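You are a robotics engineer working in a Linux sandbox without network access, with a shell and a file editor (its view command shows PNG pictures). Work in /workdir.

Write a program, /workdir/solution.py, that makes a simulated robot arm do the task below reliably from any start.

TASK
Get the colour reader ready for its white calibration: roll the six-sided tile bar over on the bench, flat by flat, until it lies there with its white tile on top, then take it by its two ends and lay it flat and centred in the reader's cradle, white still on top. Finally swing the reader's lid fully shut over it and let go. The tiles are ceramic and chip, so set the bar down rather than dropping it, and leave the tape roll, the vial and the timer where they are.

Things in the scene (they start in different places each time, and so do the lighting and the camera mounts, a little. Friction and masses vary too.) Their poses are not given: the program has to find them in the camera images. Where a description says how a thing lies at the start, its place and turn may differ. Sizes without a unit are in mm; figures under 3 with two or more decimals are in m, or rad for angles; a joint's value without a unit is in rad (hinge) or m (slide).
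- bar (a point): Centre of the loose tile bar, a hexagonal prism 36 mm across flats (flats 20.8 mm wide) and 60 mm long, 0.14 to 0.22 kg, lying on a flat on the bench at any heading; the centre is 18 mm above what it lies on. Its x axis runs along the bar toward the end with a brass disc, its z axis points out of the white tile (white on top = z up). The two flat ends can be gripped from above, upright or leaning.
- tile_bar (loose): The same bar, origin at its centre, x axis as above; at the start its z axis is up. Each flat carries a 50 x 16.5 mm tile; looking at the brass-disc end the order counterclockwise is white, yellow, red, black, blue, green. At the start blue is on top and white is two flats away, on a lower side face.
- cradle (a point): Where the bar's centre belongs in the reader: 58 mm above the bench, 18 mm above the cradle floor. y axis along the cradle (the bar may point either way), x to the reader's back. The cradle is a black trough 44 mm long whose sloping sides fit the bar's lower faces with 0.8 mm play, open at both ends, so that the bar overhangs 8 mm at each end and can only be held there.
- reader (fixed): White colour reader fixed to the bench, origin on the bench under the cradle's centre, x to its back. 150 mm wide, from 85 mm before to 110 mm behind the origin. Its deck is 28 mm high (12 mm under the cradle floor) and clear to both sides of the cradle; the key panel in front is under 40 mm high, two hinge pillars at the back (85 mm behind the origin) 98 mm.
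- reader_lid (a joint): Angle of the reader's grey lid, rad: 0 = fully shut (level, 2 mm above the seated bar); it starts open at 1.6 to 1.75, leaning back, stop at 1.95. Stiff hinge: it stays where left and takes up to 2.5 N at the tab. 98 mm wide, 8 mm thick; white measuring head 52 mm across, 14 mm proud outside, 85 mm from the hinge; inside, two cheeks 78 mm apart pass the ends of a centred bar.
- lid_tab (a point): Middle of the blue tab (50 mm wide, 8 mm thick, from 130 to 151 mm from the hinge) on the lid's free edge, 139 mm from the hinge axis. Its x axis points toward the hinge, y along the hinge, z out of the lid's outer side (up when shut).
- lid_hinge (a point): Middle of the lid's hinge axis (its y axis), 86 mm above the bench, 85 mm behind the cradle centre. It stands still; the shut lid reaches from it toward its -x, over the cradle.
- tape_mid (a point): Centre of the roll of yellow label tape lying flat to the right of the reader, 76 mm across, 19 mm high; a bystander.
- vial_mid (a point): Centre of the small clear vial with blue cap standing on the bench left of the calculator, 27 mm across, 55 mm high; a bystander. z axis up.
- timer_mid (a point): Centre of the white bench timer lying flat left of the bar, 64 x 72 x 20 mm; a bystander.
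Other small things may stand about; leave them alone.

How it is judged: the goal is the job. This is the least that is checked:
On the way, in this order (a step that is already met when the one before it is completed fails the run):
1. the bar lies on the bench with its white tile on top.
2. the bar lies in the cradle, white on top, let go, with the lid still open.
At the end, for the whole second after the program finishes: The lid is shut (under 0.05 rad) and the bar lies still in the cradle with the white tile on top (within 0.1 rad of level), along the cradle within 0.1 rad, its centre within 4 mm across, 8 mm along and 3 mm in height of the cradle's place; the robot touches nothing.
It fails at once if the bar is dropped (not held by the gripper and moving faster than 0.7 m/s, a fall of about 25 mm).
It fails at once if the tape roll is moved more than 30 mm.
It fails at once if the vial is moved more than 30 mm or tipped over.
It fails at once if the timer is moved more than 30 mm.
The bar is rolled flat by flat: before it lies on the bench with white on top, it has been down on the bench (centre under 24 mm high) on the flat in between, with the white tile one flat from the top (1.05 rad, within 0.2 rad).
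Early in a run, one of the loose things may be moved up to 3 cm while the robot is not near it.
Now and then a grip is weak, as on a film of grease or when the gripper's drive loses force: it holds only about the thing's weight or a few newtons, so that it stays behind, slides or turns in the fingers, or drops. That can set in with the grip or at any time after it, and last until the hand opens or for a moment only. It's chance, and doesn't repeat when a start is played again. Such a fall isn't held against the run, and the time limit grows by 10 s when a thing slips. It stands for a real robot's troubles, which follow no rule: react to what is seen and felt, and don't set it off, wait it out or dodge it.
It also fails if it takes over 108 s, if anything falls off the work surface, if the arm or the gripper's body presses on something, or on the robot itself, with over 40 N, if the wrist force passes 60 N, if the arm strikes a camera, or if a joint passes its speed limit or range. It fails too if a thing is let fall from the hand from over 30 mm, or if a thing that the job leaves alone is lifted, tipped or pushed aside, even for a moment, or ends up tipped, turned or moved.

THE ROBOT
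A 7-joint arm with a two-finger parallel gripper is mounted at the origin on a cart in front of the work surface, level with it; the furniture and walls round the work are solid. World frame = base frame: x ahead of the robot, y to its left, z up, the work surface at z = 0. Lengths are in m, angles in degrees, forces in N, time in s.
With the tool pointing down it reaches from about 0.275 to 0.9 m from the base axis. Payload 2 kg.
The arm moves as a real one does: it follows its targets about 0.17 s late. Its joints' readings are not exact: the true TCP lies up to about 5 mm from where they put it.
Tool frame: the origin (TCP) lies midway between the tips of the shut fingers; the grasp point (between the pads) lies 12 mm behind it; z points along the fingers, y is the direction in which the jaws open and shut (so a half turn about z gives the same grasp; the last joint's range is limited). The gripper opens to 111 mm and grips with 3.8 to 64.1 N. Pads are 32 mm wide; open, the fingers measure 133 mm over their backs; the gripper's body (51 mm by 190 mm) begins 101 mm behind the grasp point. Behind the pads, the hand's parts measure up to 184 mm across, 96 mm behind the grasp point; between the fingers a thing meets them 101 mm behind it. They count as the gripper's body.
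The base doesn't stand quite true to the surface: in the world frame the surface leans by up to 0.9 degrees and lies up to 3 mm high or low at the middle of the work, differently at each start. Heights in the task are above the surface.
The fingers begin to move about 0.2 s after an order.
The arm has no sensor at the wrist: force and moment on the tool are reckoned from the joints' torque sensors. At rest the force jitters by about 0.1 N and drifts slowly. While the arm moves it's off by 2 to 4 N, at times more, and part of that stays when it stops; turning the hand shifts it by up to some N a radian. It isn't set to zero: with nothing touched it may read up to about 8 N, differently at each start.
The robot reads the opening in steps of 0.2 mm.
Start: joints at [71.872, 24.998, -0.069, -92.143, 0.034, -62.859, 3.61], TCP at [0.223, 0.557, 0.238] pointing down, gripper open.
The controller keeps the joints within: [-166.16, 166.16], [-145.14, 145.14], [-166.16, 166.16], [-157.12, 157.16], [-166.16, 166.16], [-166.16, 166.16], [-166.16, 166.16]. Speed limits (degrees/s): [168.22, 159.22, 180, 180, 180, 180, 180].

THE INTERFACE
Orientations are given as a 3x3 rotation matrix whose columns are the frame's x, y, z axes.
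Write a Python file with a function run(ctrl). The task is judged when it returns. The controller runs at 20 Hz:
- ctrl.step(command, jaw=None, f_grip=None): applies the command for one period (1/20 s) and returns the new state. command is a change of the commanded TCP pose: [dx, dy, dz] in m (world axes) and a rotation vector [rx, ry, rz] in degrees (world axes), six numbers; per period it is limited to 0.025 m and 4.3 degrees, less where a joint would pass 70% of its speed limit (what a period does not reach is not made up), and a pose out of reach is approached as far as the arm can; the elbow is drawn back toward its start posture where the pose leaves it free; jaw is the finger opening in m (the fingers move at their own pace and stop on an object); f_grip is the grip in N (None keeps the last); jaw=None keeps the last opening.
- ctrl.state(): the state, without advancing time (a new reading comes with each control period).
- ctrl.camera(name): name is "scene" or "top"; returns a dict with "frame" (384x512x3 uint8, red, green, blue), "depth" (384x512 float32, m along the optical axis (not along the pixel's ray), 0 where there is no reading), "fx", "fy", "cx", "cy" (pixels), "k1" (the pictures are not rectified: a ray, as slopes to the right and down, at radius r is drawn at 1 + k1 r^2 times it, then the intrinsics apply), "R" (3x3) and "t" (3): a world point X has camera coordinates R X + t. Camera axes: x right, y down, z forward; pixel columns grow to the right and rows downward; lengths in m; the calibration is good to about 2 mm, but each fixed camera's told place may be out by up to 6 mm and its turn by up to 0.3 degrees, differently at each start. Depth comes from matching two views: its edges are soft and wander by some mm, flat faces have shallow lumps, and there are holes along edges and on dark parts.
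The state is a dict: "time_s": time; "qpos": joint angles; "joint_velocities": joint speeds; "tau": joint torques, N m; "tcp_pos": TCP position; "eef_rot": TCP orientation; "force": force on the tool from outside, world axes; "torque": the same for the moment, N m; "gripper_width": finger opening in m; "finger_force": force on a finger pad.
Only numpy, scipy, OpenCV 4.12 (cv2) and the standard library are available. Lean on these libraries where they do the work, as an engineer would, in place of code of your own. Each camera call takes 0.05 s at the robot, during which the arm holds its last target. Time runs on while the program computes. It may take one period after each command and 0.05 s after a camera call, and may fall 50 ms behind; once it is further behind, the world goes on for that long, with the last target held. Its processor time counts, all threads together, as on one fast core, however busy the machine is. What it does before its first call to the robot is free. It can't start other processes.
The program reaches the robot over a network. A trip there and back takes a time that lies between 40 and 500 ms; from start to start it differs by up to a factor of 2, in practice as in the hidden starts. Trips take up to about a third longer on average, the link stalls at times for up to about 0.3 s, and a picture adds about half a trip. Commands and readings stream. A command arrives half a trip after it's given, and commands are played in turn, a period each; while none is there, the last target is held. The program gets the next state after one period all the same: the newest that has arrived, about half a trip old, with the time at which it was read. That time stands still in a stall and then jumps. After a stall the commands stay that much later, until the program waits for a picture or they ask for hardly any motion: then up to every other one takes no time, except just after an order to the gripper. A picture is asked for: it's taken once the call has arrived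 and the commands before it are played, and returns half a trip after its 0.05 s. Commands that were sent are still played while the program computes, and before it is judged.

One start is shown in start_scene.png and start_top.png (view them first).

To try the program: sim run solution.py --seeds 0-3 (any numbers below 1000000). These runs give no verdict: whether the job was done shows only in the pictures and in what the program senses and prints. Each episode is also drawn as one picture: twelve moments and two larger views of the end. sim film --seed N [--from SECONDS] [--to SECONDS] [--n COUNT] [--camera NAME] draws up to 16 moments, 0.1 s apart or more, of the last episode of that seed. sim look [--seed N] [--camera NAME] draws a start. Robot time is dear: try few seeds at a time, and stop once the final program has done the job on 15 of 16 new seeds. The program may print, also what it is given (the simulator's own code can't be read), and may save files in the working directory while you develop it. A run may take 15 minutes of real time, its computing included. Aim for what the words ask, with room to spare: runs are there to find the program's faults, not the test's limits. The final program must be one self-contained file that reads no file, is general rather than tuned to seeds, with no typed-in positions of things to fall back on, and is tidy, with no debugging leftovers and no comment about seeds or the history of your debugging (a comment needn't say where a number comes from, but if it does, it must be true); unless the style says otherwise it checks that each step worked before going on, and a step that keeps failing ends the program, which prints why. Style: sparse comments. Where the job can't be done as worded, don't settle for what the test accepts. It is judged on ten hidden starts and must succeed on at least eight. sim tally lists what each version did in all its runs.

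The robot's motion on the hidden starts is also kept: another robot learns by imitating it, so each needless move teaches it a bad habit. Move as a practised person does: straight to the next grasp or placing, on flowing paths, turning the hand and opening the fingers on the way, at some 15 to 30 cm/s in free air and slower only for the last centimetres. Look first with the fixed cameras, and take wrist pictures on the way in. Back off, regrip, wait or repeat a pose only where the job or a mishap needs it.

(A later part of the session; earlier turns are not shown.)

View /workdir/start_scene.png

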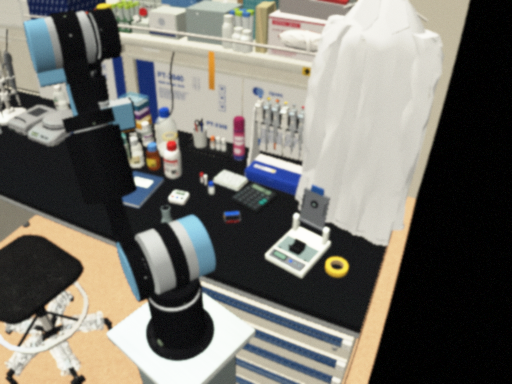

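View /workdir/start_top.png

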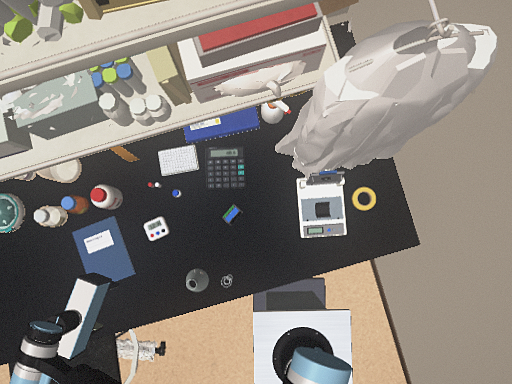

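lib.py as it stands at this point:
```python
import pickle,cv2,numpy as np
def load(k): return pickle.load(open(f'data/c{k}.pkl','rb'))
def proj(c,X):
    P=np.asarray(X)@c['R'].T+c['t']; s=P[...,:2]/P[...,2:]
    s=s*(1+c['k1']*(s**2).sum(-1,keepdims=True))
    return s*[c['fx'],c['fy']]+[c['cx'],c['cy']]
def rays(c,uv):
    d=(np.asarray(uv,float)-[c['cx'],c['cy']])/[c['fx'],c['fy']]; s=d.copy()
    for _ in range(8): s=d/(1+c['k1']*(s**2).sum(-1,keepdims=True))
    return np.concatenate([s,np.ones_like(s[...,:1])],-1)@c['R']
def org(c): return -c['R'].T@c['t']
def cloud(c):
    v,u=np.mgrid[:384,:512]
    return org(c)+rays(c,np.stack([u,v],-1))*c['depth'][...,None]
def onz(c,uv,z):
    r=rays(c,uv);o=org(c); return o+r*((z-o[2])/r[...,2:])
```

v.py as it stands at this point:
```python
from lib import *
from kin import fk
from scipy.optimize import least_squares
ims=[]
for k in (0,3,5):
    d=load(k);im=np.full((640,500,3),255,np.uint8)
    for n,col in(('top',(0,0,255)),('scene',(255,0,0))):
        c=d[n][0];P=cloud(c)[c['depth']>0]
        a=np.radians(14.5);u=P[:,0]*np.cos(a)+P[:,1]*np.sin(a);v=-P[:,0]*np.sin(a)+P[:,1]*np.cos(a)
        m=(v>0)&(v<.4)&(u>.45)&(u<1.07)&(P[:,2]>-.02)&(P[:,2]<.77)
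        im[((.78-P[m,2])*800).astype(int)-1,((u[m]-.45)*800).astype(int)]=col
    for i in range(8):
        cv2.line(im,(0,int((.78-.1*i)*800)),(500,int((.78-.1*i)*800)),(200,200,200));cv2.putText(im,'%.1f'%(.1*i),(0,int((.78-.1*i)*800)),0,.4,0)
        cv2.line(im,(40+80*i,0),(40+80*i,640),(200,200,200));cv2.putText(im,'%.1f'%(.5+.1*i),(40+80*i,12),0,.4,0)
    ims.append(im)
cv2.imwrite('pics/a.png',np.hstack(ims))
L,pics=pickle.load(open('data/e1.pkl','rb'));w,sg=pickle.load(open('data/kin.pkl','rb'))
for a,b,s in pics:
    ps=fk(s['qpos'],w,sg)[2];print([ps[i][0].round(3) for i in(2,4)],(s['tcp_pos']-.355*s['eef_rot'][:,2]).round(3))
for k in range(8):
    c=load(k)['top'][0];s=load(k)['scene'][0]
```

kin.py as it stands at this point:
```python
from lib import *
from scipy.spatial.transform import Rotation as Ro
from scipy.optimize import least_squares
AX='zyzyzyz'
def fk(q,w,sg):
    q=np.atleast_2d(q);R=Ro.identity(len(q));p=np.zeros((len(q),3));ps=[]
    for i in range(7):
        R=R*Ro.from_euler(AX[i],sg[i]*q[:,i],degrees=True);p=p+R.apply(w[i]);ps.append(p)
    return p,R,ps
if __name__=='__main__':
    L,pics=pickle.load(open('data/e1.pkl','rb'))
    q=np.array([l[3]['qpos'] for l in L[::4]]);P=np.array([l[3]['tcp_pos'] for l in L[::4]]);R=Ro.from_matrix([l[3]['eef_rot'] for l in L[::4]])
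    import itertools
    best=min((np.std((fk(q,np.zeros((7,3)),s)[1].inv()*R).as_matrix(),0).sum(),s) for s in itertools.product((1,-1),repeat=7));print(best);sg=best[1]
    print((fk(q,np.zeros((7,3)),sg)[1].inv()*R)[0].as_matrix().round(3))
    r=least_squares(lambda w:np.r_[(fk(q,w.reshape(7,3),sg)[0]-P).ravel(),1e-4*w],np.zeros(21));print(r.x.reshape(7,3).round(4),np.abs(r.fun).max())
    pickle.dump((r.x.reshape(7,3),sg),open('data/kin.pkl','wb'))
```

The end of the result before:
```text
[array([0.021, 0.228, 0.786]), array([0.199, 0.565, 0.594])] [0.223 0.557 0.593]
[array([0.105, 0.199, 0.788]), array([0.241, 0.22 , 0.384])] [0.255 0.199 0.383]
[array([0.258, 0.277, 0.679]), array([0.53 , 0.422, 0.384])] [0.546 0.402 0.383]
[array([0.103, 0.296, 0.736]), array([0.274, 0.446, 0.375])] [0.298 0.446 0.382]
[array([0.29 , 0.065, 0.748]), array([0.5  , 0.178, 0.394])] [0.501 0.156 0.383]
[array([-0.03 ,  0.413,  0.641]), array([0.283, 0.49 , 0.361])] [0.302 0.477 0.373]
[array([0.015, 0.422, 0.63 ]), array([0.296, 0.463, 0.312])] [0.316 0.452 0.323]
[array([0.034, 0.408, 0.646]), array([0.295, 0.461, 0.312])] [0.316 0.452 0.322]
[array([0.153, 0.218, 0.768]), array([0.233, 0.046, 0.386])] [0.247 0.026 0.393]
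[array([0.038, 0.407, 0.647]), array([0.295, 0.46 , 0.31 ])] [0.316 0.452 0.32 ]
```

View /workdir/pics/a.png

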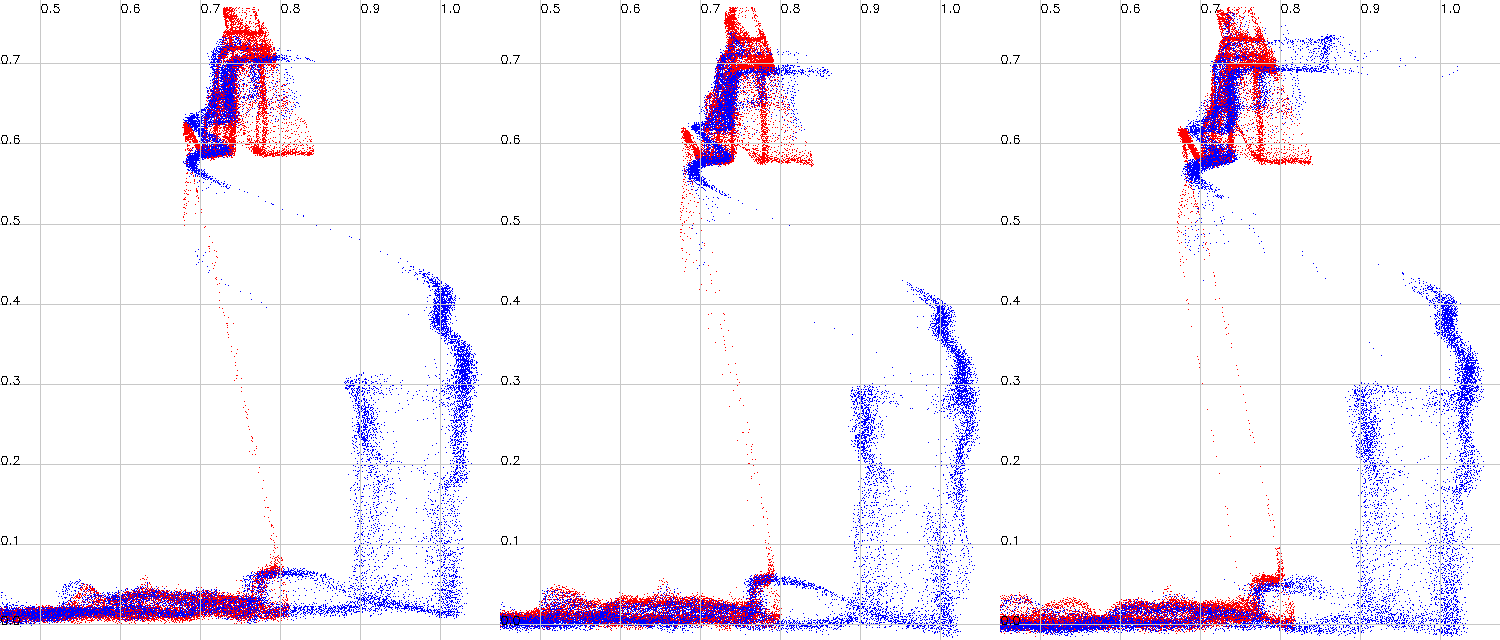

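```bash
cd /workdir; cat > solution.py <<'E'
"""Roll the tile bar white side up, seat it in the colour reader and shut the lid.

All planning is in the bench frame as the top camera sees it. A hand pose is
(x, y, z, heading, lean): the point between the pads where the bar's centre is held,
the bearing square to the jaws, and how far the wrist leans toward that bearing.
"""
from collections import namedtuple
from itertools import product

import cv2
import numpy as np
from scipy.interpolate import BPoly, CubicSpline
from scipy.ndimage import map_coordinates
from scipy.optimize import least_squares, minimize
from scipy.spatial.transform import Rotation

DEG = np.pi / 180
PERIOD = 0.05
UP = np.array([0.0, 0.0, 1.0])

TILES = ("white", "yellow", "red", "black", "blue", "green")
WHITE, BLACK = 0, 3
FLAT = 60 * DEG
APOTHEM, CORNER, BAR_LENGTH = 0.018, 0.0208, 0.060
TILE_HALF = (0.025, 0.00825)

DECK, SEAT, RIM = 0.028, 0.058, 0.056
HINGE_X, HINGE_Z = 0.085, 0.086
LID_HALF_THICK, LID_REACH, TAB_RADIUS = 0.004, 0.151, 0.139
LID_OPEN, LID_STOP = 1.75, 1.95

HOLD_DEPTH = 0.002
PAD_HALF = 0.016
WRIST = 0.355
FACE_X, FACE_HALF_Y, FACE_Z = 0.0255, 0.089, (-0.218, -0.127)
SHOULDER_Z, UPPER_ARM, FOREARM, FOREARM_OFFSET = 0.308, 0.528, 0.422, 0.05
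WRIST_MIN_RADIUS = 0.24

JAW_OPEN, JAW_GRIP = 0.080, 0.045
GRIP_FIRM, GRIP_LIGHT = 14.0, 7.0
CARRY_LEAN = -26 * DEG
STANDOFF, HOVER, ROLL_GAP = 0.055, 0.036, 0.002
FAST, SLOW, TURN_RATE, LEAN_RATE, RAMP = 0.27, 0.11, 75 * DEG, 52 * DEG, 0.4

Bar = namedtuple("Bar", "pos heading top roll")
Reader = namedtuple("Reader", "pos heading")


class Failure(Exception):
    pass


# ---------------------------------------------------------------- geometry

def wrap(angle, span=2 * np.pi):
    return (angle + span / 2) % span - span / 2


def bearing(angle):
    return np.array([np.cos(angle), np.sin(angle), 0.0])


def yaw(angle):
    return np.column_stack([bearing(angle), bearing(angle + np.pi / 2), UP])


def to_bench(thing, local):
    return thing.pos + np.asarray(local) @ yaw(thing.heading).T


def to_local(thing, points):
    return (points - thing.pos) @ yaw(thing.heading)


def grid(*axes):
    return np.stack(np.meshgrid(*axes, indexing="ij"), -1).reshape(-1, len(axes))


def rectangle(half_x, half_y, margin, count):
    """Points along the four sides of a rectangle, set out from it by margin."""
    along = np.linspace(-0.85, 0.85, count)
    return np.vstack([grid(half_x * along, [-half_y - margin, half_y + margin], [0]),
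                      grid([-half_x - margin, half_x + margin], half_y * along, [0])])


def tool_frame(pose):
    rot = Rotation.from_euler("ZYX", [pose[3], pose[4], np.pi]).as_matrix()
    return pose[:3] + HOLD_DEPTH * rot[:, 2], rot


def backed_off(pose, distance):
    return np.r_[pose[:3] - distance * tool_frame(pose)[1][:, 2], pose[3:]]


def moved(pose, shift):
    return np.r_[pose[:3] + shift, pose[3:]]


def curve(start, goal, *controls):
    """Bezier path between two poses; the hand has turned before it arrives."""
    u = np.linspace(0, 1, 60)
    points = np.array([start[:3], *controls, goal[:3]])
    turned = np.sin(np.minimum(u / 0.85, 1) * np.pi / 2) if controls else u
    return np.c_[BPoly(points[:, None], [0, 1])(u), start[3:] + np.outer(turned, goal[3:] - start[3:])]


def hand_boxes(opening, holding=False):
    """Lower and upper corners, in the tool frame, of boxes round fingers, body and wrist."""
    inner, outer = opening / 2, opening / 2 + 0.012
    boxes = [[(-PAD_HALF, inner, -0.11), (PAD_HALF, outer, 0)],
             [(-PAD_HALF, -outer, -0.11), (PAD_HALF, -inner, 0)],
             [(-0.026, -0.095, -0.22), (0.026, 0.095, -0.108)],
             [(-0.06, -0.06, -0.42), (0.06, 0.06, -0.24)]]
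    if holding:
        boxes.append([(-0.019, -0.03, -0.021), (0.019, 0.03, 0.017)])
    return np.array(boxes)


def forearm_hides(pose, point, eye):
    """Whether the forearm, with the elbow upright, would lie on the line of sight."""
    wrist = backed_off(pose, WRIST)[:3]
    azimuth = np.arctan2(wrist[1], wrist[0])
    out, rise = np.hypot(*wrist[:2]), wrist[2] - SHOULDER_Z
    span = np.hypot(out, rise)
    cosine = (UPPER_ARM ** 2 + span ** 2 - FOREARM ** 2) / (2 * UPPER_ARM * span)
    slope = np.arctan2(rise, out) + np.arccos(np.clip(cosine, -1, 1))
    elbow = SHOULDER_Z * UP + UPPER_ARM * (np.cos(slope) * bearing(azimuth) + np.sin(slope) * UP)
    forearm = np.linspace(wrist, elbow, 20) + FOREARM_OFFSET * bearing(azimuth + np.pi / 2)
    sight = (eye - point) / np.linalg.norm(eye - point)
    return np.linalg.norm(np.cross(forearm - point, sight), axis=1).min() < 0.08


def roll_path(grasp, way, shift):
    """Tip the bar over its leading edge onto the next flat; way is +-1 along the heading."""
    u = np.linspace(0, 1, 60)
    swing = FLAT * (1 + u)
    ahead = way * CORNER * (0.5 - np.cos(swing))
    height = CORNER * (np.sin(swing) - np.sin(FLAT)) + ROLL_GAP * np.minimum(6 * u, 1)
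    offset = np.outer(ahead, bearing(grasp[3])) + np.outer(height, UP) + np.outer(u * u * (3 - 2 * u), shift)
    return grasp + np.c_[offset, 0 * u, way * FLAT * u]


def lid_pose(reader, angle, gap=0.0):
    """Shut fingers resting on the outer side of the tab, leaning more the higher the lid stands."""
    lean = np.interp(angle, [0, 1.3], [10 * DEG, 30 * DEG])
    radius = np.interp(angle, [0, 1.5], [0.144, 0.135])
    overhang = (LID_REACH - radius) * np.tan(max(angle + lean - np.pi / 2, 0))
    along, outward = np.array([-np.cos(angle), 0, np.sin(angle)]), np.array([np.sin(angle), 0, np.cos(angle)])
    corner = [HINGE_X, 0, HINGE_Z] + radius * along + (LID_HALF_THICK + overhang + gap) * outward
    tip = corner + PAD_HALF * np.array([np.cos(lean), 0, np.sin(lean)])
    return backed_off(np.r_[to_bench(reader, tip), reader.heading, -lean], HOLD_DEPTH)


# -------------------------------------------------------------- perception

class Camera:
    def __init__(self, shot, level=np.eye(3), origin=np.zeros(3)):
        self.rot = shot["R"] @ level
        self.eye = -(shot["R"] @ origin + shot["t"]) @ self.rot
        self.focal = np.array([shot["fx"], shot["fy"]])
        self.centre = np.array([shot["cx"], shot["cy"]])
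        self.k1 = shot["k1"]
        self.shape = shot["depth"].shape
        drawn = (np.indices(self.shape)[::-1].transpose(1, 2, 0) - self.centre) / self.focal
        slopes = drawn
        for _ in range(3):
            slopes = drawn / (1 + self.k1 * (slopes[..., :1] ** 2 + slopes[..., 1:] ** 2))
        self.rays = np.dstack([slopes, np.ones(self.shape)]) @ self.rot

    def project(self, points):
        local = (points - self.eye) @ self.rot.T
        slopes = local[..., :2] / local[..., 2:]
        return slopes * (1 + self.k1 * (slopes ** 2).sum(-1, keepdims=True)) * self.focal + self.centre

    def sample(self, image, points):
        pixels = self.project(points)
        return map_coordinates(image, [pixels[..., 1], pixels[..., 0]], order=1, mode="nearest")

    def lift(self, mask, height):
        """Where the rays of the masked pixels pass the given height."""
        rays = self.rays[mask]
        return self.eye + rays * ((height - self.eye[2]) / rays[:, 2])[:, None]

    def heights(self, shot):
        return np.where(shot["depth"] > 0, self.eye[2] + self.rays[..., 2] * shot["depth"], -1).astype(np.float32)

    def outline(self, points, grow):
        mask = np.zeros(self.shape, np.uint8)
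        cv2.fillConvexPoly(mask, cv2.convexHull(self.project(points).round().astype(np.int32)), 1)
        return dilate(mask, grow)


def dilate(mask, pixels):
    return cv2.dilate(mask.astype(np.uint8), np.ones((2 * pixels + 1,) * 2, np.uint8)) > 0


def blobs(mask, smallest, largest):
    _, labels, stats, _ = cv2.connectedComponentsWithStats(mask.astype(np.uint8))
    areas = stats[:, cv2.CC_STAT_AREA]
    return [labels == i for i in np.flatnonzero((areas >= smallest) & (areas <= largest))]


def climb(score, start, steps):
    """Local maximum of score near start; steps gives each parameter's scale."""
    simplex = np.vstack([np.zeros(len(start)), np.eye(len(start))])
    best = minimize(lambda v: -score(start + v * steps), simplex[0], method="Nelder-Mead",
                    options={"initial_simplex": simplex, "xatol": 0.05, "fatol": np.inf})
    return start + best.x * steps, -best.fun


def fit_bench(shot):
    """Rotation that levels the dark bench top, and the middle of its part within reach."""
    camera = Camera(shot)
    points = (camera.eye + camera.rays * shot["depth"][..., None])[::3, ::3]
    dark = shot["frame"][::3, ::3].max(-1) < 85
    reach = np.hypot(points[..., 0], points[..., 1])
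    points = points[dark & (abs(points[..., 2]) < 0.025) & (reach > 0.3) & (reach < 0.7)]
    if len(points) < 300:
        raise Failure("the bench is not in view")
    middle = np.r_[points[:, :2].mean(0), 0]
    terms = np.c_[points[:, :2] - middle[:2], np.ones(len(points))]
    a, b, middle[2] = least_squares(lambda w: terms @ w - points[:, 2], np.zeros(3), lambda w: terms,
                                    loss="cauchy", f_scale=0.005).x
    return Rotation.from_rotvec([b, -a, 0]).as_matrix(), middle


def find_reader(camera, shot):
    """The black cradle gives the place, the white housing's sides and front give the heading."""
    grey = shot["frame"].mean(-1, dtype=np.float32)

    def edges(margin):
        return np.vstack([grid(np.linspace(-0.075, 0.05, 40), [-0.075 - margin, 0.075 + margin], [DECK]),
                          grid([-0.085 - margin], np.linspace(-0.065, 0.065, 40), [DECK])])

    def contrast(v, inner, outer):
        reader = Reader(np.r_[v[:2], 0], v[2])
        return np.mean(camera.sample(grey, to_bench(reader, inner)) - camera.sample(grey, to_bench(reader, outer)))

    found = []
    coarse, fine = (edges(-0.006), edges(0.006)), (edges(-0.002), edges(0.002))
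    for blob in blobs(grey < 105, 140, 330):
        if abs(np.median(camera.heights(shot)[blob]) - 0.04) > 0.03:
            continue
        patch = dilate(blob, 1)
        dark, bright = np.median(grey[blob]), np.median(grey[dilate(blob, 3) & ~patch])
        cover = np.clip((bright - grey[patch]) / (bright - dark) * 1.4 - 0.2, 0, 1)
        centre = np.average(camera.lift(patch, (DECK + RIM) / 2), 0, cover)[:2]
        start = max((np.r_[centre, a] for a in np.arange(-180, 180, 4) * DEG), key=lambda v: contrast(v, *coarse))
        fit, score = climb(lambda v: contrast(v, *fine), start, np.array([0.002, 0.002, 2 * DEG]))
        found.append((score, Reader(np.r_[centre, 0], fit[2])))
    score, reader = max(found, key=lambda f: f[0], default=(0, None))
    return reader if score > 60 else None


def tile_maps(frame):
    """How much each pixel looks like each tile, 0 to 1."""
    r, g, b = cv2.split(frame.astype(np.float32))
    maps = {"white": (np.minimum(np.minimum(r, g), b) - 100) / 110,
            "yellow": (np.minimum(r, g) - b - 20) / 90,
            "red": (r - np.maximum(g, b) - 10) / 80,
            "blue": (b - np.maximum(r, g) - 10) / 80,
            "green": (g - np.maximum(r, b) - 5) / 60}
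    return {TILES.index(name): np.clip(image, 0, 1) for name, image in maps.items()}


TILE_INSIDE = grid(np.linspace(-0.023, 0.023, 13), np.linspace(-0.006, 0.006, 4), [0])
TILE_POINTS = APOTHEM * UP + np.vstack([TILE_INSIDE, rectangle(*TILE_HALF, 0.003, 13)])


def tile_contrasts(camera, maps, bar):
    """For the top tile and its neighbours, how much better the colour fits on it than round it."""
    result = {}
    for side in (-1, 0, 1):
        tile = (bar.top + side) % 6
        if tile != BLACK:
            c, s = np.cos(side * FLAT + bar.roll), np.sin(side * FLAT + bar.roll)
            seen = camera.sample(maps[tile], to_bench(bar, TILE_POINTS @ [[1, 0, 0], [0, c, s], [0, -s, c]]))
            result[side] = seen[:len(TILE_INSIDE)].mean() - seen[len(TILE_INSIDE):].mean()
    return result


def bar_score(camera, maps, bar):
    return sum((value - 0.15) * (1 if side else 1.5) for side, value in tile_contrasts(camera, maps, bar).items())


def refine_bar(camera, maps, bar, free_roll=False):
    def trial(v):
        return Bar(np.r_[v[:2], bar.pos[2]], v[2], bar.top, v[3] if free_roll else 0.0)

    n = 4 if free_roll else 3
    start, steps = np.r_[bar.pos[:2], bar.heading, bar.roll], np.array([0.002, 0.002, 4 * DEG, 10 * DEG])
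    return trial(climb(lambda v: bar_score(camera, maps, trial(v)), start[:n], steps[:n])[0])


def find_bar(camera, shot, height_at, near=None):
    """Try each tile-shaped patch of colour as the top tile or either of its neighbours."""
    maps, heights = tile_maps(shot["frame"]), camera.heights(shot)
    guesses = []
    for tile in maps.keys() - {WHITE}:
        for blob in blobs((maps[tile] > 0.45) & (heights < 0.2), 14, 150):
            points = camera.lift(blob, 2 * APOTHEM)
            variances, axes = np.linalg.eigh(np.cov(points[:, :2].T))
            width, length = np.sqrt(12 * abs(variances))
            if not (0.036 < length < 0.066 and width < 0.025):
                continue
            axis = np.arctan2(axes[1, 1], axes[0, 1])
            z = height_at(points.mean(0), axis)
            for side, heading in product((-1, 0, 1), (axis, axis + np.pi)):
                middle = camera.lift(blob, z + APOTHEM * np.cos(side * FLAT)).mean(0)
                pos = np.r_[middle[:2], z] + APOTHEM * np.sin(side * FLAT) * bearing(heading + np.pi / 2)
                if near is None or np.linalg.norm(pos - near) < 0.04:
                    guesses.append(Bar(pos, heading, (tile - side) % 6, 0.0))
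    guesses.sort(key=lambda bar: -bar_score(camera, maps, bar))
    for guess in guesses[:2]:
        bar = refine_bar(camera, maps, guess)
        contrasts = tile_contrasts(camera, maps, bar)
        if contrasts.pop(0, 1) > 0.5 and max(contrasts.values()) > 0.3:
            return bar
    return None


def find_hand(camera, shot, tcp, rot):
    """Level offset of the gripper's pale blue side from where the joints put it."""
    side = np.sign((camera.eye - tcp) @ rot[:, 0])
    middle = tcp + rot @ [side * FACE_X, 0, np.mean(FACE_Z)]

    def face(points):
        return middle + points[:, :1] * rot[:, 2] + points[:, 1:2] * rot[:, 1]

    frame = shot["frame"].astype(np.float32)
    inside = face(grid(np.linspace(-0.02, 0.02, 5), np.linspace(-0.07, 0.07, 15)))
    colours = frame[tuple(camera.project(inside).round().astype(int).clip(0, np.array(camera.shape[::-1]) - 1).T[::-1])]
    bluish = colours[:, 1:].min(1) - colours[:, 0] > 12
    if bluish.mean() < 0.55 or abs(rot[2, 0]) < 0.3:
        return None
    unlike = np.linalg.norm(frame - np.median(colours[bluish], 0), axis=-1)
    half_z = np.ptp(FACE_Z) / 2
    inner, outer = (face(rectangle(half_z + m, FACE_HALF_Y, m, 25)) for m in (-0.002, 0.002))

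    def contrast(v):
        shift = (v @ np.eye(2, 3))[..., None, :]
        return np.mean(camera.sample(unlike, outer + shift) - camera.sample(unlike, inner + shift), -1)

    trials = grid(*[np.linspace(-0.018, 0.018, 19)] * 2)
    offset, score = climb(contrast, trials[contrast(trials).argmax()], np.full(2, 0.001))
    return np.r_[offset, 0] if score > 60 else None


def tab_is_down(camera, shot, reader):
    tab = grid(HINGE_X - TAB_RADIUS + np.linspace(-0.005, 0.005, 3), np.linspace(-0.018, 0.018, 7),
               [HINGE_Z + LID_HALF_THICK])
    return camera.sample(tile_maps(shot["frame"])[TILES.index("blue")], to_bench(reader, tab)).mean() > 0.4


class Clutter:
    """Everything the hand must keep clear of, as points."""

    def __init__(self, camera, shot, reader, bar, hand):
        self.camera = camera
        span = np.linspace(-1, 1, 15)
        housing = np.vstack([grid(0.0125 + 0.0975 * span, 0.075 * span, [DECK]),
                             grid([-0.08, -0.07, -0.06], 0.07 * span, [0.04]),
                             grid(0.022 * span[::2], 0.022 * span[::2], [0.04])])
        back = np.vstack([grid([0.073, 0.097], 0.07 * span, [0.06, 0.08, 0.098]),
                          grid([0.06, 0.085], 0.049 * span, np.linspace(0.1, HINGE_Z + LID_REACH, 10))])
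        self.on_reader = camera.outline(to_bench(reader, np.vstack([housing * [1, 1, 0], housing, back])), 3)

        heights = camera.heights(shot)
        high = heights > 0.3
        _, labels = cv2.connectedComponents(dilate(heights > 0.2, 3).astype(np.uint8))
        own = labels[tuple(camera.project(backed_off(hand, 0.17)[:3]).round().astype(int)[::-1])]
        high &= (labels != own) & (heights < 0.7) & (np.indices(high.shape) % 3 == 0).all(0)
        overhead = camera.lift(high, heights[high])
        overhead = overhead[np.hypot(*overhead[:, :2].T) > 0.3]
        self.fixed = np.vstack([to_bench(reader, np.vstack([housing, back])), overhead])
        self.tops = np.zeros(camera.shape, np.float32)
        self.update(shot, bar, hand)

    def update(self, shot, bar, hand):
        """Take over what this picture shows; what the arm hides stays as it was."""
        camera, heights = self.camera, self.camera.heights(shot)
        tcp, rot = tool_frame(hand)
        hidden = dilate(heights > 0.22, 7)
        for box in hand_boxes(JAW_OPEN):
            hidden |= camera.outline(tcp + grid(*box.T) @ rot.T, 4)
        bright = cv2.blur(shot["frame"].max(-1), (2, 2))
        bench = np.median(bright[abs(heights) < 0.008])
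        solid = (bright > bench + 35) | (cv2.medianBlur(heights, 5) > 0.016)
        solid &= ~dilate(cv2.medianBlur(np.where(shot["depth"] > 0, heights, 0), 5) < -0.03, 5)
        # Depth flattens thin things and drops out on glass, so both are taken as taller.
        tops = np.maximum(1.25 * cv2.dilate(cv2.blur(heights.clip(0), (2, 2)), np.ones((5, 5))), 0.02)
        glass = dilate(cv2.blur((solid & (shot["depth"] == 0)).astype(np.float32), (5, 5)) > 0.45, 4)
        tops[glass] = np.maximum(tops[glass], 0.14)
        self.tops[~hidden] = (tops * solid)[~hidden]
        self.tops[self.on_reader] = 0
        self.tops[camera.outline(to_bench(bar, grid([-0.03, 0.03], [-0.02, 0.02], [-APOTHEM, APOTHEM])), 3)] = 0
        mask = (self.tops > 0) & (np.indices(camera.shape).sum(0) % 2 == 0)
        points = np.vstack([self.fixed, camera.lift(mask, self.tops[mask]), camera.lift(mask, self.tops[mask] / 2)])
        self.points = points.astype(np.float32)

    def clearance(self, path, opening, holding=False):
        """Least distance from the hand to anything along a path; negative when they overlap."""
        boxes = hand_boxes(opening, holding)
        middles, halves = boxes.mean(1), np.ptp(boxes, axis=1) / 2
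        frames = [tool_frame(pose) for pose in path]
        least = min(np.hypot(*(tcp - WRIST * rot[:, 2])[:2]) for tcp, rot in frames) - WRIST_MIN_RADIUS
        for middle, half in zip(middles, halves):
            centres = np.array([tcp + rot @ middle for tcp, rot in frames])
            reach = np.linalg.norm(half) + 0.03
            close = self.points[((self.points > centres.min(0) - reach) & (self.points < centres.max(0) + reach)).all(1)]
            for centre, (_, rot) in zip(centres, frames) if len(close) else ():
                x, y, z = (abs((close - centre) @ rot) - half).T
                least = min(least, np.maximum(np.maximum(x, y), z).min())
        return least


def roomiest(options, clearance, enough, what):
    """The first option with room enough, else the one with the most."""
    best, most = None, -np.inf
    for option in options:
        room = clearance(option)
        if room >= enough:
            return option
        if room > most:
            best, most = option, room
    if most < -0.006:
        raise Failure(f"no room to {what}")
    return best


# ------------------------------------------------------------------ motion

class Arm:
    def __init__(self, ctrl, level, origin):
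        self.ctrl, self.level, self.origin = ctrl, level, origin.copy()
        self.state = ctrl.state()
        self.jaw, self.grip = None, GRIP_FIRM
        self.adopt_reading()

    def measured(self):
        return (self.state["tcp_pos"] - self.origin) @ self.level, self.level.T @ self.state["eef_rot"]

    def measured_pose(self):
        tcp, rot = self.measured()
        return np.r_[tcp - HOLD_DEPTH * rot[:, 2], np.arctan2(rot[0, 1], -rot[1, 1]), -np.arcsin(rot[2, 0])]

    def adopt_reading(self):
        self.target = self.state["tcp_pos"], self.state["eef_rot"]
        self.pose = self.measured_pose()

    def recalibrate(self, offset):
        """The hand turns out to be this far from where it was thought to be."""
        self.origin -= self.level @ offset
        self.pose = moved(self.pose, offset)

    def step(self, pose):
        tcp, rot = tool_frame(pose)
        tcp, rot = self.origin + self.level @ tcp, self.level @ rot
        turn = Rotation.from_matrix(rot @ self.target[1].T).as_rotvec(degrees=True)
        self.state = self.ctrl.step(np.r_[tcp - self.target[0], turn], jaw=self.jaw, f_grip=self.grip)
        self.target, self.pose = (tcp, rot), pose

    def wait(self, done, seconds):
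        for _ in range(round(seconds / PERIOD)):
            if done():
                return True
            self.step(self.pose)
        return done()

    def settle(self):
        """Come to rest, and take over any motion that the controller left out."""
        def lag():
            return np.linalg.norm(self.measured_pose()[:3] - self.pose[:3])

        for _ in range(3):
            self.step(self.pose)
        if not self.wait(lambda: lag() < 0.0025, 0.7):
            self.adopt_reading()

    def timed(self, path, speed):
        """A pose for each period, easing in and out within the speed limits."""
        change = np.diff(path, axis=0)
        spans = np.max([np.linalg.norm(change[:, :3], axis=1) / speed, abs(change[:, 4]) / LEAN_RATE,
                        np.hypot(change[:, 3], change[:, 4]) / TURN_RATE], 0)
        marks = np.r_[0, np.cumsum(spans + 1e-6)]
        cruise = max(round(np.ceil(marks[-1] / PERIOD)), 1)
        rate = np.convolve(np.ones(cruise), np.hanning(round(RAMP / PERIOD) + 3)[1:-1])
        progress = np.cumsum(rate) / rate.sum() * marks[-1]
        return np.column_stack([np.interp(progress, marks, column) for column in path.T])

    def follow(self, path, speed, stop=lambda: False):
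        """Returns False if stop() cut the move short."""
        for pose in self.timed(path, speed):
            self.step(pose)
            if stop():
                return False
        return True

    def touch(self, depth, speed, lead, threshold):
        """Sink until something pushes back. Returns the height at which it did, or None."""
        floor, forces = self.pose[2] - depth, []
        for _ in range(round((2 * depth / speed + 1.5) / PERIOD)):
            height = self.measured_pose()[2]
            if height < self.pose[2] + lead + 0.002:
                forces.append(self.state["force"][2])
                if forces[-1] - min(forces[-10:]) > threshold:
                    return height
            if height < floor + 0.0008:
                break
            z = min(self.pose[2], max(self.pose[2] - speed * PERIOD, height - lead, floor))
            self.step(moved(self.pose, (z - self.pose[2]) * UP))
        return None

    def holding(self):
        return abs(self.state["gripper_width"] - BAR_LENGTH) < 0.005

    def close(self):
        self.jaw, self.grip = JAW_GRIP, GRIP_FIRM
        self.wait(lambda: self.state["gripper_width"] < BAR_LENGTH + 0.002
                  and self.state["finger_force"] > GRIP_FIRM / 2 or self.state["gripper_width"] < 0.05, 1.2)
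        return self.holding()

    def open(self):
        self.jaw = JAW_OPEN
        if not self.wait(lambda: self.state["gripper_width"] > BAR_LENGTH + 0.004, 2.0):
            raise Failure("the fingers do not open")


# --------------------------------------------------------------------- job

class Job:
    def __init__(self, ctrl):
        self.ctrl = ctrl
        for _ in range(3):
            shot = ctrl.camera("top")
            level, middle = fit_bench(shot)
            self.camera = Camera(shot, level, middle - level @ (middle * [1, 1, 0]))
            self.reader = find_reader(self.camera, shot)
            self.bar = self.reader and find_bar(self.camera, shot, self.resting_height)
            if self.bar:
                break
        else:
            raise Failure("cannot find the " + ("bar" if self.reader else "reader"))
        # The camera's own height is less certain than the bench's, so the arm starts from z = 0.
        middle[2] = 0
        self.arm = Arm(ctrl, level, middle - level @ middle)
        self.home = self.arm.pose
        self.clutter = Clutter(self.camera, shot, self.reader, self.bar, self.home)
        self.bench_spot = self.bar
        self.seat = to_bench(self.reader, SEAT * UP)

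    def say(self, text):
        print(f"{self.arm.state['time_s']:5.1f} s  {text}")

    def resting_height(self, pos, heading):
        x, y, _ = to_local(self.reader, pos)
        if abs(x) < 0.028 and abs(y) < 0.028:
            aligned = abs(wrap(heading - self.reader.heading + np.pi / 2, np.pi)) < 20 * DEG
            return SEAT if aligned else RIM + APOTHEM
        return APOTHEM + (DECK if -0.085 < x < 0.11 and abs(y) < 0.075 else 0)

    def on_bench(self):
        return self.bar.pos[2] < DECK

    def seat_error(self):
        across, along, _ = to_local(self.reader, self.bar.pos)
        return across, along, wrap(self.bar.heading - self.reader.heading + np.pi / 2, np.pi)

    def seated(self):
        return self.bar.top == WHITE and (np.abs(self.seat_error()) < [0.0035, 0.005, 0.08]).all()

    def between_fingers(self):
        x, y, z = to_local(self.bar, self.arm.pose[:3])
        askew = wrap(self.bar.heading - self.arm.pose[3] + np.pi / 2, np.pi)
        return abs(x) < 0.008 and np.hypot(y, z) < 0.025 and abs(askew) < 12 * DEG

    def picture(self):
        """Take a picture at rest and line the arm's readings up with it."""
        shot = self.ctrl.camera("top")
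        self.arm.state = self.ctrl.state()
        offset = find_hand(self.camera, shot, *self.arm.measured())
        if offset is not None:
            self.arm.recalibrate(offset)
        return shot

    def look(self):
        shot = self.picture()
        bar = find_bar(self.camera, shot, self.resting_height)
        if bar:
            self.bar = bar
            self.clutter.update(shot, bar, self.arm.pose)
        return bar is not None

    def travel(self, goal, holding=False, stop=lambda: False):
        start = self.arm.pose
        toward_base = -bearing(self.reader.heading)

        def arch(lift, swerve):
            top = max(goal[2] + lift, min(start[2], goal[2] + 2 * lift))
            leave = np.r_[start[:2], top] if start[2] < top else (2 * start[:3] + np.r_[goal[:2], top]) / 3
            arrive = np.r_[goal[:2], top] + 0.15 * (start[:3] - goal[:3]) * [1, 1, 0] + swerve * toward_base
            return curve(start, goal, *[leave] * (2 if start[2] < 0.07 else 1), arrive)

        paths = (arch(*o) for o in product((0.02, 0.05, 0.09, 0.13), (0, 0.05)))
        opening = BAR_LENGTH if holding else JAW_OPEN
        path = roomiest(paths, lambda p: self.clutter.clearance(p[10::4], opening, holding), 0.018, "move the hand")
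        return self.arm.follow(path, FAST, stop)

    def search(self):
        """Look for the bar, drawing the hand further out of the way each time it is hidden."""
        for share in (0, 0.3, 1):
            if share:
                aside = self.arm.pose + share * (self.home - self.arm.pose)
                self.travel(np.r_[aside[:2], max(aside[2], 0.13), aside[3:]])
                self.arm.settle()
            if self.look():
                return
        raise Failure("cannot see the bar lying on a flat anywhere")

    def plan(self):
        """The next grasp, and the roll that follows it (None if the bar is to be carried)."""
        bar, room = self.bar, self.clutter.clearance
        azimuth = np.arctan2(bar.pos[1], bar.pos[0])
        handy = azimuth + 0.25 * (self.arm.pose[3] - azimuth)
        heading = handy + wrap(bar.heading + np.pi / 2 - handy, np.pi)

        if bar.top == WHITE or not self.on_bench():
            headings = [h for h in heading + np.pi * np.array([0, -1, 1]) if abs(h - azimuth) < 130 * DEG]
            grasps = (np.r_[bar.pos, h, CARRY_LEAN + extra * DEG] for h, extra in product(headings, (0, 6)))
            return roomiest(grasps, lambda g: room([g], JAW_OPEN), 0.002, "take the bar"), None

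        way = np.sign(np.cos(bar.heading + np.pi / 2 - heading)) * (1 if bar.top >= BLACK else -1)
        grasps = (np.r_[bar.pos, heading, -way * lean * DEG] for lean in (30, 22, 38, 15))
        grasp = roomiest(grasps, lambda g: room([g, backed_off(g, 0.03)], JAW_OPEN), 0.006, "take the bar")

        def roll_room(path):
            regrasps = [np.r_[path[-1, :4], lean] for lean in (-FLAT / 2, 0, FLAT / 2, path[-1, 4])]
            return min(room(path[19::20], BAR_LENGTH, True), room(regrasps, JAW_OPEN))

        shifts = [np.zeros(3)] + [d * bearing(a * np.pi / 4) for d in (0.015, 0.03) for a in range(8)]
        return grasp, roomiest((roll_path(grasp, way, s) for s in shifts), roll_room, 0.012, "roll the bar")

    def approach(self):
        """Stop short of the grasp where the camera sees both hand and bar, and look again."""
        standoff = backed_off(self.plan()[0], STANDOFF)
        left = bearing(np.arctan2(standoff[1], standoff[0]) + np.pi / 2)
        poses = [moved(standoff, d * (left + 0.3 * UP)) for d in np.arange(0, 0.2, 0.03)]
        self.arm.jaw = JAW_OPEN
        self.travel(next((p for p in poses if not forearm_hides(p, self.bar.pos, self.camera.eye)), standoff))
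        self.arm.settle()
        self.search()

    def take(self, grasp):
        arm = self.arm
        if self.between_fingers():
            arm.follow(curve(arm.pose, grasp), SLOW)
        else:
            if abs(grasp[3] - arm.pose[3]) > 45 * DEG or np.linalg.norm(grasp[:3] - arm.pose[:3]) > 0.25:
                self.travel(backed_off(grasp, STANDOFF))
            far = np.linalg.norm(grasp[:3] - arm.pose[:3])
            entry = backed_off(grasp, max(0.045, 0.5 * far))[:3]
            path = curve(arm.pose, grasp, entry, entry, backed_off(grasp, 0.035)[:3])
            arm.follow(path, np.interp(np.linalg.norm(path[1:, :3] - grasp[:3], axis=1), [0.02, 0.08], [0.07, FAST]))
        arm.step(grasp)
        return arm.close()

    def set_down(self, rest, depth):
        """Lower the bar onto its rest with a grip light enough to give, and let go."""
        arm = self.arm
        arm.grip = GRIP_LIGHT
        height = arm.touch(arm.pose[2] - rest + depth, 0.012, 0.005, 3.5)
        if height is not None:
            arm.step(np.r_[arm.pose[:2], height, arm.pose[3:]])
        arm.open()
        return height

    def roll(self, path):
        arm, before = self.arm, self.bar.top
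        arm.follow(path, SLOW)
        height = self.set_down(APOTHEM, 0.005)
        if height is not None:
            arm.recalibrate(np.clip(APOTHEM - height, -0.004, 0.004) * UP)
        if not self.look():
            last = (before + (1 if before >= BLACK else -1)) % 6 == WHITE
            lean = CARRY_LEAN if last and arm.pose[4] > 0 else -np.sign(arm.pose[4]) * FLAT / 2
            arm.follow(curve(arm.pose, np.r_[arm.pose[:2], APOTHEM, arm.pose[3], lean]), SLOW)
            arm.settle()
            self.search()
        self.say(f"rolled from {TILES[before]} to {TILES[self.bar.top]}")

    def carry(self, pos, heading):
        """Bring the held bar to hover over pos. Returns False if it is lost on the way."""
        arm = self.arm
        if self.travel(np.r_[pos + HOVER * UP, heading, arm.pose[4]], True, lambda: not arm.holding()):
            arm.settle()
        return arm.holding()

    def lower(self, goal, depth):
        arm = self.arm
        above = moved(goal, 0.005 * UP)
        arm.follow(curve(arm.pose, above, np.r_[goal[:2], arm.pose[2]]), 0.08)
        return self.set_down(goal[2], depth)

    def place_in_cradle(self):
        """Returns False, with the bar still held, if it has turned too far in the fingers."""
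        arm = self.arm
        shot = self.picture()
        bar = find_bar(self.camera, shot, lambda *_: arm.pose[2], near=arm.pose[:3])
        if not bar or bar.top != WHITE:
            return False
        turned = refine_bar(self.camera, tile_maps(shot["frame"]), bar, free_roll=True)
        lean = arm.pose[4]
        if abs(turned.roll) > 9 * DEG:
            bar = turned
            lean += bar.roll * np.sign(np.cos(bar.heading + np.pi / 2 - arm.pose[3]))
        held_at = arm.measured_pose()[:3] - bar.pos
        height = self.lower(np.r_[self.seat + held_at * [1, 1, 0], self.reader.heading, lean], 0.008)
        if height is not None and abs(SEAT - height) < 0.006:
            arm.recalibrate((SEAT - height) * UP)
        return True

    def transfer(self):
        arm = self.arm
        if self.bar.top == WHITE and self.carry(self.seat, self.reader.heading) and self.place_in_cradle():
            self.say("let go in the cradle")
        elif arm.holding() and self.carry(self.bench_spot.pos, arm.pose[3]):
            self.say("taking the bar back to the bench")
            self.lower(moved(arm.pose, -HOVER * UP), 0.005)
        else:
            self.say("the bar slipped out")
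            arm.jaw = JAW_OPEN
            arm.wait(lambda: False, 0.8)
            arm.settle()
        self.search()

    def seat_bar(self):
        for _ in range(9):
            if self.on_bench():
                self.bench_spot = self.bar
            if not self.between_fingers():
                self.approach()
            grasp, roll = self.plan()
            if not self.take(grasp):
                self.say("missed the bar")
                self.arm.open()
                self.arm.follow(curve(self.arm.pose, backed_off(self.arm.pose, STANDOFF)), SLOW)
                self.arm.settle()
                self.search()
            elif roll is not None:
                self.roll(roll)
            else:
                self.transfer()
            if self.seated():
                across, along, askew = self.seat_error()
                self.say(f"bar seated: {across * 1e3:.1f} mm across, {along * 1e3:.1f} mm along, {askew:.2f} rad askew")
                return
        raise Failure("the bar keeps missing its place")

    def swing_lid(self, angle):
        """Reach over the lid, draw it down by the tab and lift off. Returns whether it met its stop."""
        arm, reader = self.arm, self.reader
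        start, hook = arm.pose, lid_pose(reader, angle, 0.006)
        crest = HINGE_Z + LID_REACH + 0.03
        knots = np.array([start, moved(start, 0.045 * UP),
                          np.r_[to_bench(reader, [0.02, 0, crest - 0.05]), hook[3:]],
                          np.r_[to_bench(reader, [0.085, 0, crest]), hook[3:]],
                          np.r_[hook[:2], crest - 0.012, hook[3:]], hook])
        marks = np.r_[0, np.cumsum(np.linalg.norm(np.diff(knots[:, :3], axis=0), axis=1))]
        reach = CubicSpline(marks, knots, bc_type="natural")(np.linspace(0, marks[-1], 80))
        sweep = np.array([lid_pose(reader, a, np.interp(a, [angle - 0.1, angle], [0, 0.006]))
                          for a in np.linspace(angle, 0.04, 60)[1:]])
        path = np.vstack([reach, sweep])
        speed = np.r_[np.interp(np.arange(79), [45, 72], [FAST, 0.08]),
                      np.interp(np.arange(59), [0, 10, 45, 58], [0.08, 0.18, 0.18, 0.06])]
        for pose in arm.timed(path, speed):
            if pose[2] > start[2] + 0.07:
                arm.jaw = 0.0
            arm.step(pose)

        shut = lid_pose(reader, 0)[2]
        height = arm.touch(arm.pose[2] - shut + 0.006, 0.008, 0.003, 5.0)
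        clear = np.r_[to_bench(reader, [-0.085, 0, 0.15]), reader.heading, -18 * DEG]
        arm.follow(curve(arm.pose, clear, arm.pose[:3] + 0.04 * UP), FAST)
        arm.settle()
        if height is not None:
            self.say(f"lid stopped {(height - shut) * 1e3:.1f} mm from its expected height")
        return height is not None and height - shut < 0.006

    def shut_lid(self):
        for angle in (LID_OPEN, LID_STOP):
            if self.swing_lid(angle) and tab_is_down(self.camera, self.ctrl.camera("top"), self.reader):
                self.say("lid shut")
                return
        raise Failure("the lid does not shut")


def run(ctrl):
    cv2.setNumThreads(1)
    try:
        job = Job(ctrl)
        job.seat_bar()
        job.shut_lid()
    except Failure as reason:
        print("stopped:", reason)
E
cat > off.py <<'E'
import pickle,time,numpy as np,cv2,solution as S
from solution import *
class Fake:
    def __init__(s,d):s.d=d;s.i=0
    def camera(s,n):s.i+=1;return s.d[n][(s.i-1)%3]
    def state(s):return s.d['s']
ims=[]
for k in range(8):
    d=pickle.load(open(f'data/c{k}.pkl','rb'))
    t=time.process_time();j=Job(Fake(d));t1=time.process_time();g,r=j.plan();t2=time.process_time()
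    print(k,'%.2f %.2f'%(t1-t,t2-t1),len(j.clutter.points),j.reader.pos.round(4),round(j.reader.heading/DEG,1),j.bar.pos.round(4),round(j.bar.heading/DEG,1),j.bar.top,{a:round(float(b),2) for a,b in tile_contrasts(j.camera,tile_maps(d['top'][0]['frame']),j.bar).items()},(g[3:]/DEG).round(),j.clutter.clearance([g],.08).round(3),(r[-1]-r[0])[:2].round(3))
    for s in d['top'][1:]:
        R=find_reader(j.camera,s);B=find_bar(j.camera,s,j.resting_height);print('    ',R.pos.round(4),round(R.heading/DEG,1),B.pos.round(4),round(B.heading/DEG,1))
    h=cv2.applyColorMap(np.clip(j.clutter.tops/.2*255,0,255).astype(np.uint8),cv2.COLORMAP_TURBO);f=d['top'][0]['frame'][...,::-1].copy();m=j.clutter.tops>0;f[m]=h[m];ims.append(f)
cv2.imwrite('pics/a.png',np.vstack([np.hstack(ims[i:i+3]) for i in(0,3)]))
L,pics=pickle.load(open('data/e1.pkl','rb'));j=Job(Fake(pickle.load(open('data/c5.pkl','rb'))))
for a,b,s in pics:
    j.arm.state=s;t=time.process_time();o=find_hand(j.camera,a,*j.arm.measured());t1=time.process_time();B=find_bar(j.camera,a,j.resting_height);t2=time.process_time();p=j.arm.measured_pose()
    print((p[3:]/DEG).round(),None if o is None else (o*1e3).round(1),B and (B.pos.round(4),round(B.heading/DEG,1),B.top),forearm_hides(p,j.bar.pos,j.camera.eye),'%.3f %.3f'%(t1-t,t2-t1))
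E
OMP_NUM_THREADS=1 python3 off.py
```

View /workdir/pics/a.png

```text
0 0.34 0.01 24105 [ 0.4975 -0.0335  0.    ] -14.1 [0.4775 0.3875 0.018 ] 98.5 4 {0: 0.88, 1: 0.64} [ 9. 30.] 0.028 [-0.021 -0.003]
     [ 0.4974 -0.0334  0.    ] -14.1 [0.4774 0.3875 0.018 ] 98.4
     [ 0.4974 -0.0335  0.    ] -14.1 [0.4774 0.3874 0.018 ] 98.3
1 0.25 0.01 23567 [ 0.4801 -0.0069  0.    ] -11.8 [0.4738 0.3284 0.018 ] -166.5 4 {0: 0.83, 1: 0.67} [104.  30.] 0.02 [ 0.005 -0.02 ]
     [ 0.4801 -0.0069  0.    ] -11.8 [0.4738 0.3284 0.018 ] -166.4
     [ 0.4801 -0.0069  0.    ] -11.8 [0.4737 0.3284 0.018 ] -166.5
2 0.16 0.01 23635 [0.5182 0.0251 0.    ] 12.6 [0.4528 0.2403 0.018 ] 315.9 4 {0: 0.89, 1: 0.75} [ 46. -30.] 0.022 [0.014 0.015]
     [0.5182 0.0251 0.    ] 12.6 [0.4528 0.2403 0.018 ] 315.9
     [0.5182 0.0251 0.    ] 12.6 [0.4528 0.2403 0.018 ] 316.2
3 0.17 0.14 23107 [ 0.4496 -0.0198  0.    ] -12.2 [0.4694 0.3116 0.018 ] 243.8 4 {0: 0.84, 1: 0.69} [-26. -30.] 0.04 [-0.003 -0.03 ]
     [ 0.4495 -0.0199  0.    ] -12.2 [0.4694 0.3116 0.018 ] 243.8
     [ 0.4496 -0.0198  0.    ] -12.2 [0.4695 0.3116 0.018 ] 244.0
4 0.15 0.01 23248 [ 0.4688 -0.076   0.    ] 2.5 [0.4326 0.2875 0.018 ] 230.1 4 {0: 0.74, 1: 0.71} [-40. -30.] 0.031 [ 0.016 -0.013]
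     [ 0.4688 -0.076   0.    ] 2.5 [0.4325 0.2875 0.018 ] 230.3
     [ 0.4688 -0.076   0.    ] 2.5 [0.4325 0.2875 0.018 ] 230.4
5 0.21 0.01 23204 [0.4223 0.0273 0.    ] -6.3 [0.4018 0.302  0.018 ] -147.9 4 {0: 0.79, 1: 0.67} [122.  30.] 0.043 [ 0.011 -0.018]
     [0.4222 0.0273 0.    ] -6.3 [0.4018 0.302  0.018 ] -148.7
     [0.4223 0.0273 0.    ] -6.3 [0.4018 0.302  0.018 ] -148.4
6 0.17 0.01 23427 [ 0.4455 -0.0562  0.    ] -3.3 [0.4553 0.2789 0.018 ] 302.6 4 {0: 0.88, 1: 0.64} [ 33. -30.] 0.032 [0.018 0.011]
     [ 0.4455 -0.0563  0.    ] -3.3 [0.4552 0.2789 0.018 ] 302.6
     [ 0.4455 -0.0563  0.    ] -3.3 [0.4552 0.279  0.018 ] 302.4
7 0.20 0.01 23833 [0.4732 0.0083 0.    ] -7.7 [0.4457 0.3714 0.018 ] 122.8 4 {0: 0.9, 1: 0.67} [33. 30.] 0.013 [-0.017 -0.011]
     [0.4732 0.0083 0.    ] -7.6 [0.4456 0.3714 0.018 ] 122.6
     [0.4732 0.0083 0.    ] -7.7 [0.4457 0.3714 0.018 ] 122.8
[68.  1.] None (array([0.4018, 0.302 , 0.018 ]), np.float64(-147.9), 4) False 0.001 0.081
[ 35. -29.] [0.3 3.6 0. ] (array([0.4018, 0.302 , 0.018 ]), np.float64(-148.0), 4) False 0.021 0.065
[35. 31.] [-0.9  3.1  0. ] (array([0.4019, 0.302 , 0.018 ]), np.float64(-148.5), 4) False 0.020 0.075
[125.  31.] [-0.5  2.5  0. ] (array([0.4018, 0.302 , 0.018 ]), np.float64(-147.7), 4) False 0.020 0.074
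[125. -29.] [-0.3  3.8  0. ] (array([0.4019, 0.302 , 0.018 ]), np.float64(-147.8), 4) True 0.022 0.063
[-60. -31.] [-0.7  3.   0. ] (array([0.4019, 0.302 , 0.018 ]), np.float64(-147.8), 4) False 0.020 0.082
[-60. -31.] [-0.8  3.6  0. ] (array([0.402, 0.302, 0.018]), np.float64(-147.7), 4) False 0.020 0.058
[-60. -31.] [-0.6  3.5  0. ] (array([0.404 , 0.3027, 0.018 ]), np.float64(-150.1), 4) False 0.020 0.072
[  0. -30.] [-0.3  3.3  0. ] (array([0.4231, 0.0267, 0.058 ]), np.float64(270.5), 4) False 0.022 0.085
[-60. -31.] [-0.6  3.3  0. ] (array([0.4044, 0.3016, 0.018 ]), np.float64(-149.0), 4) False 0.020 0.076
```

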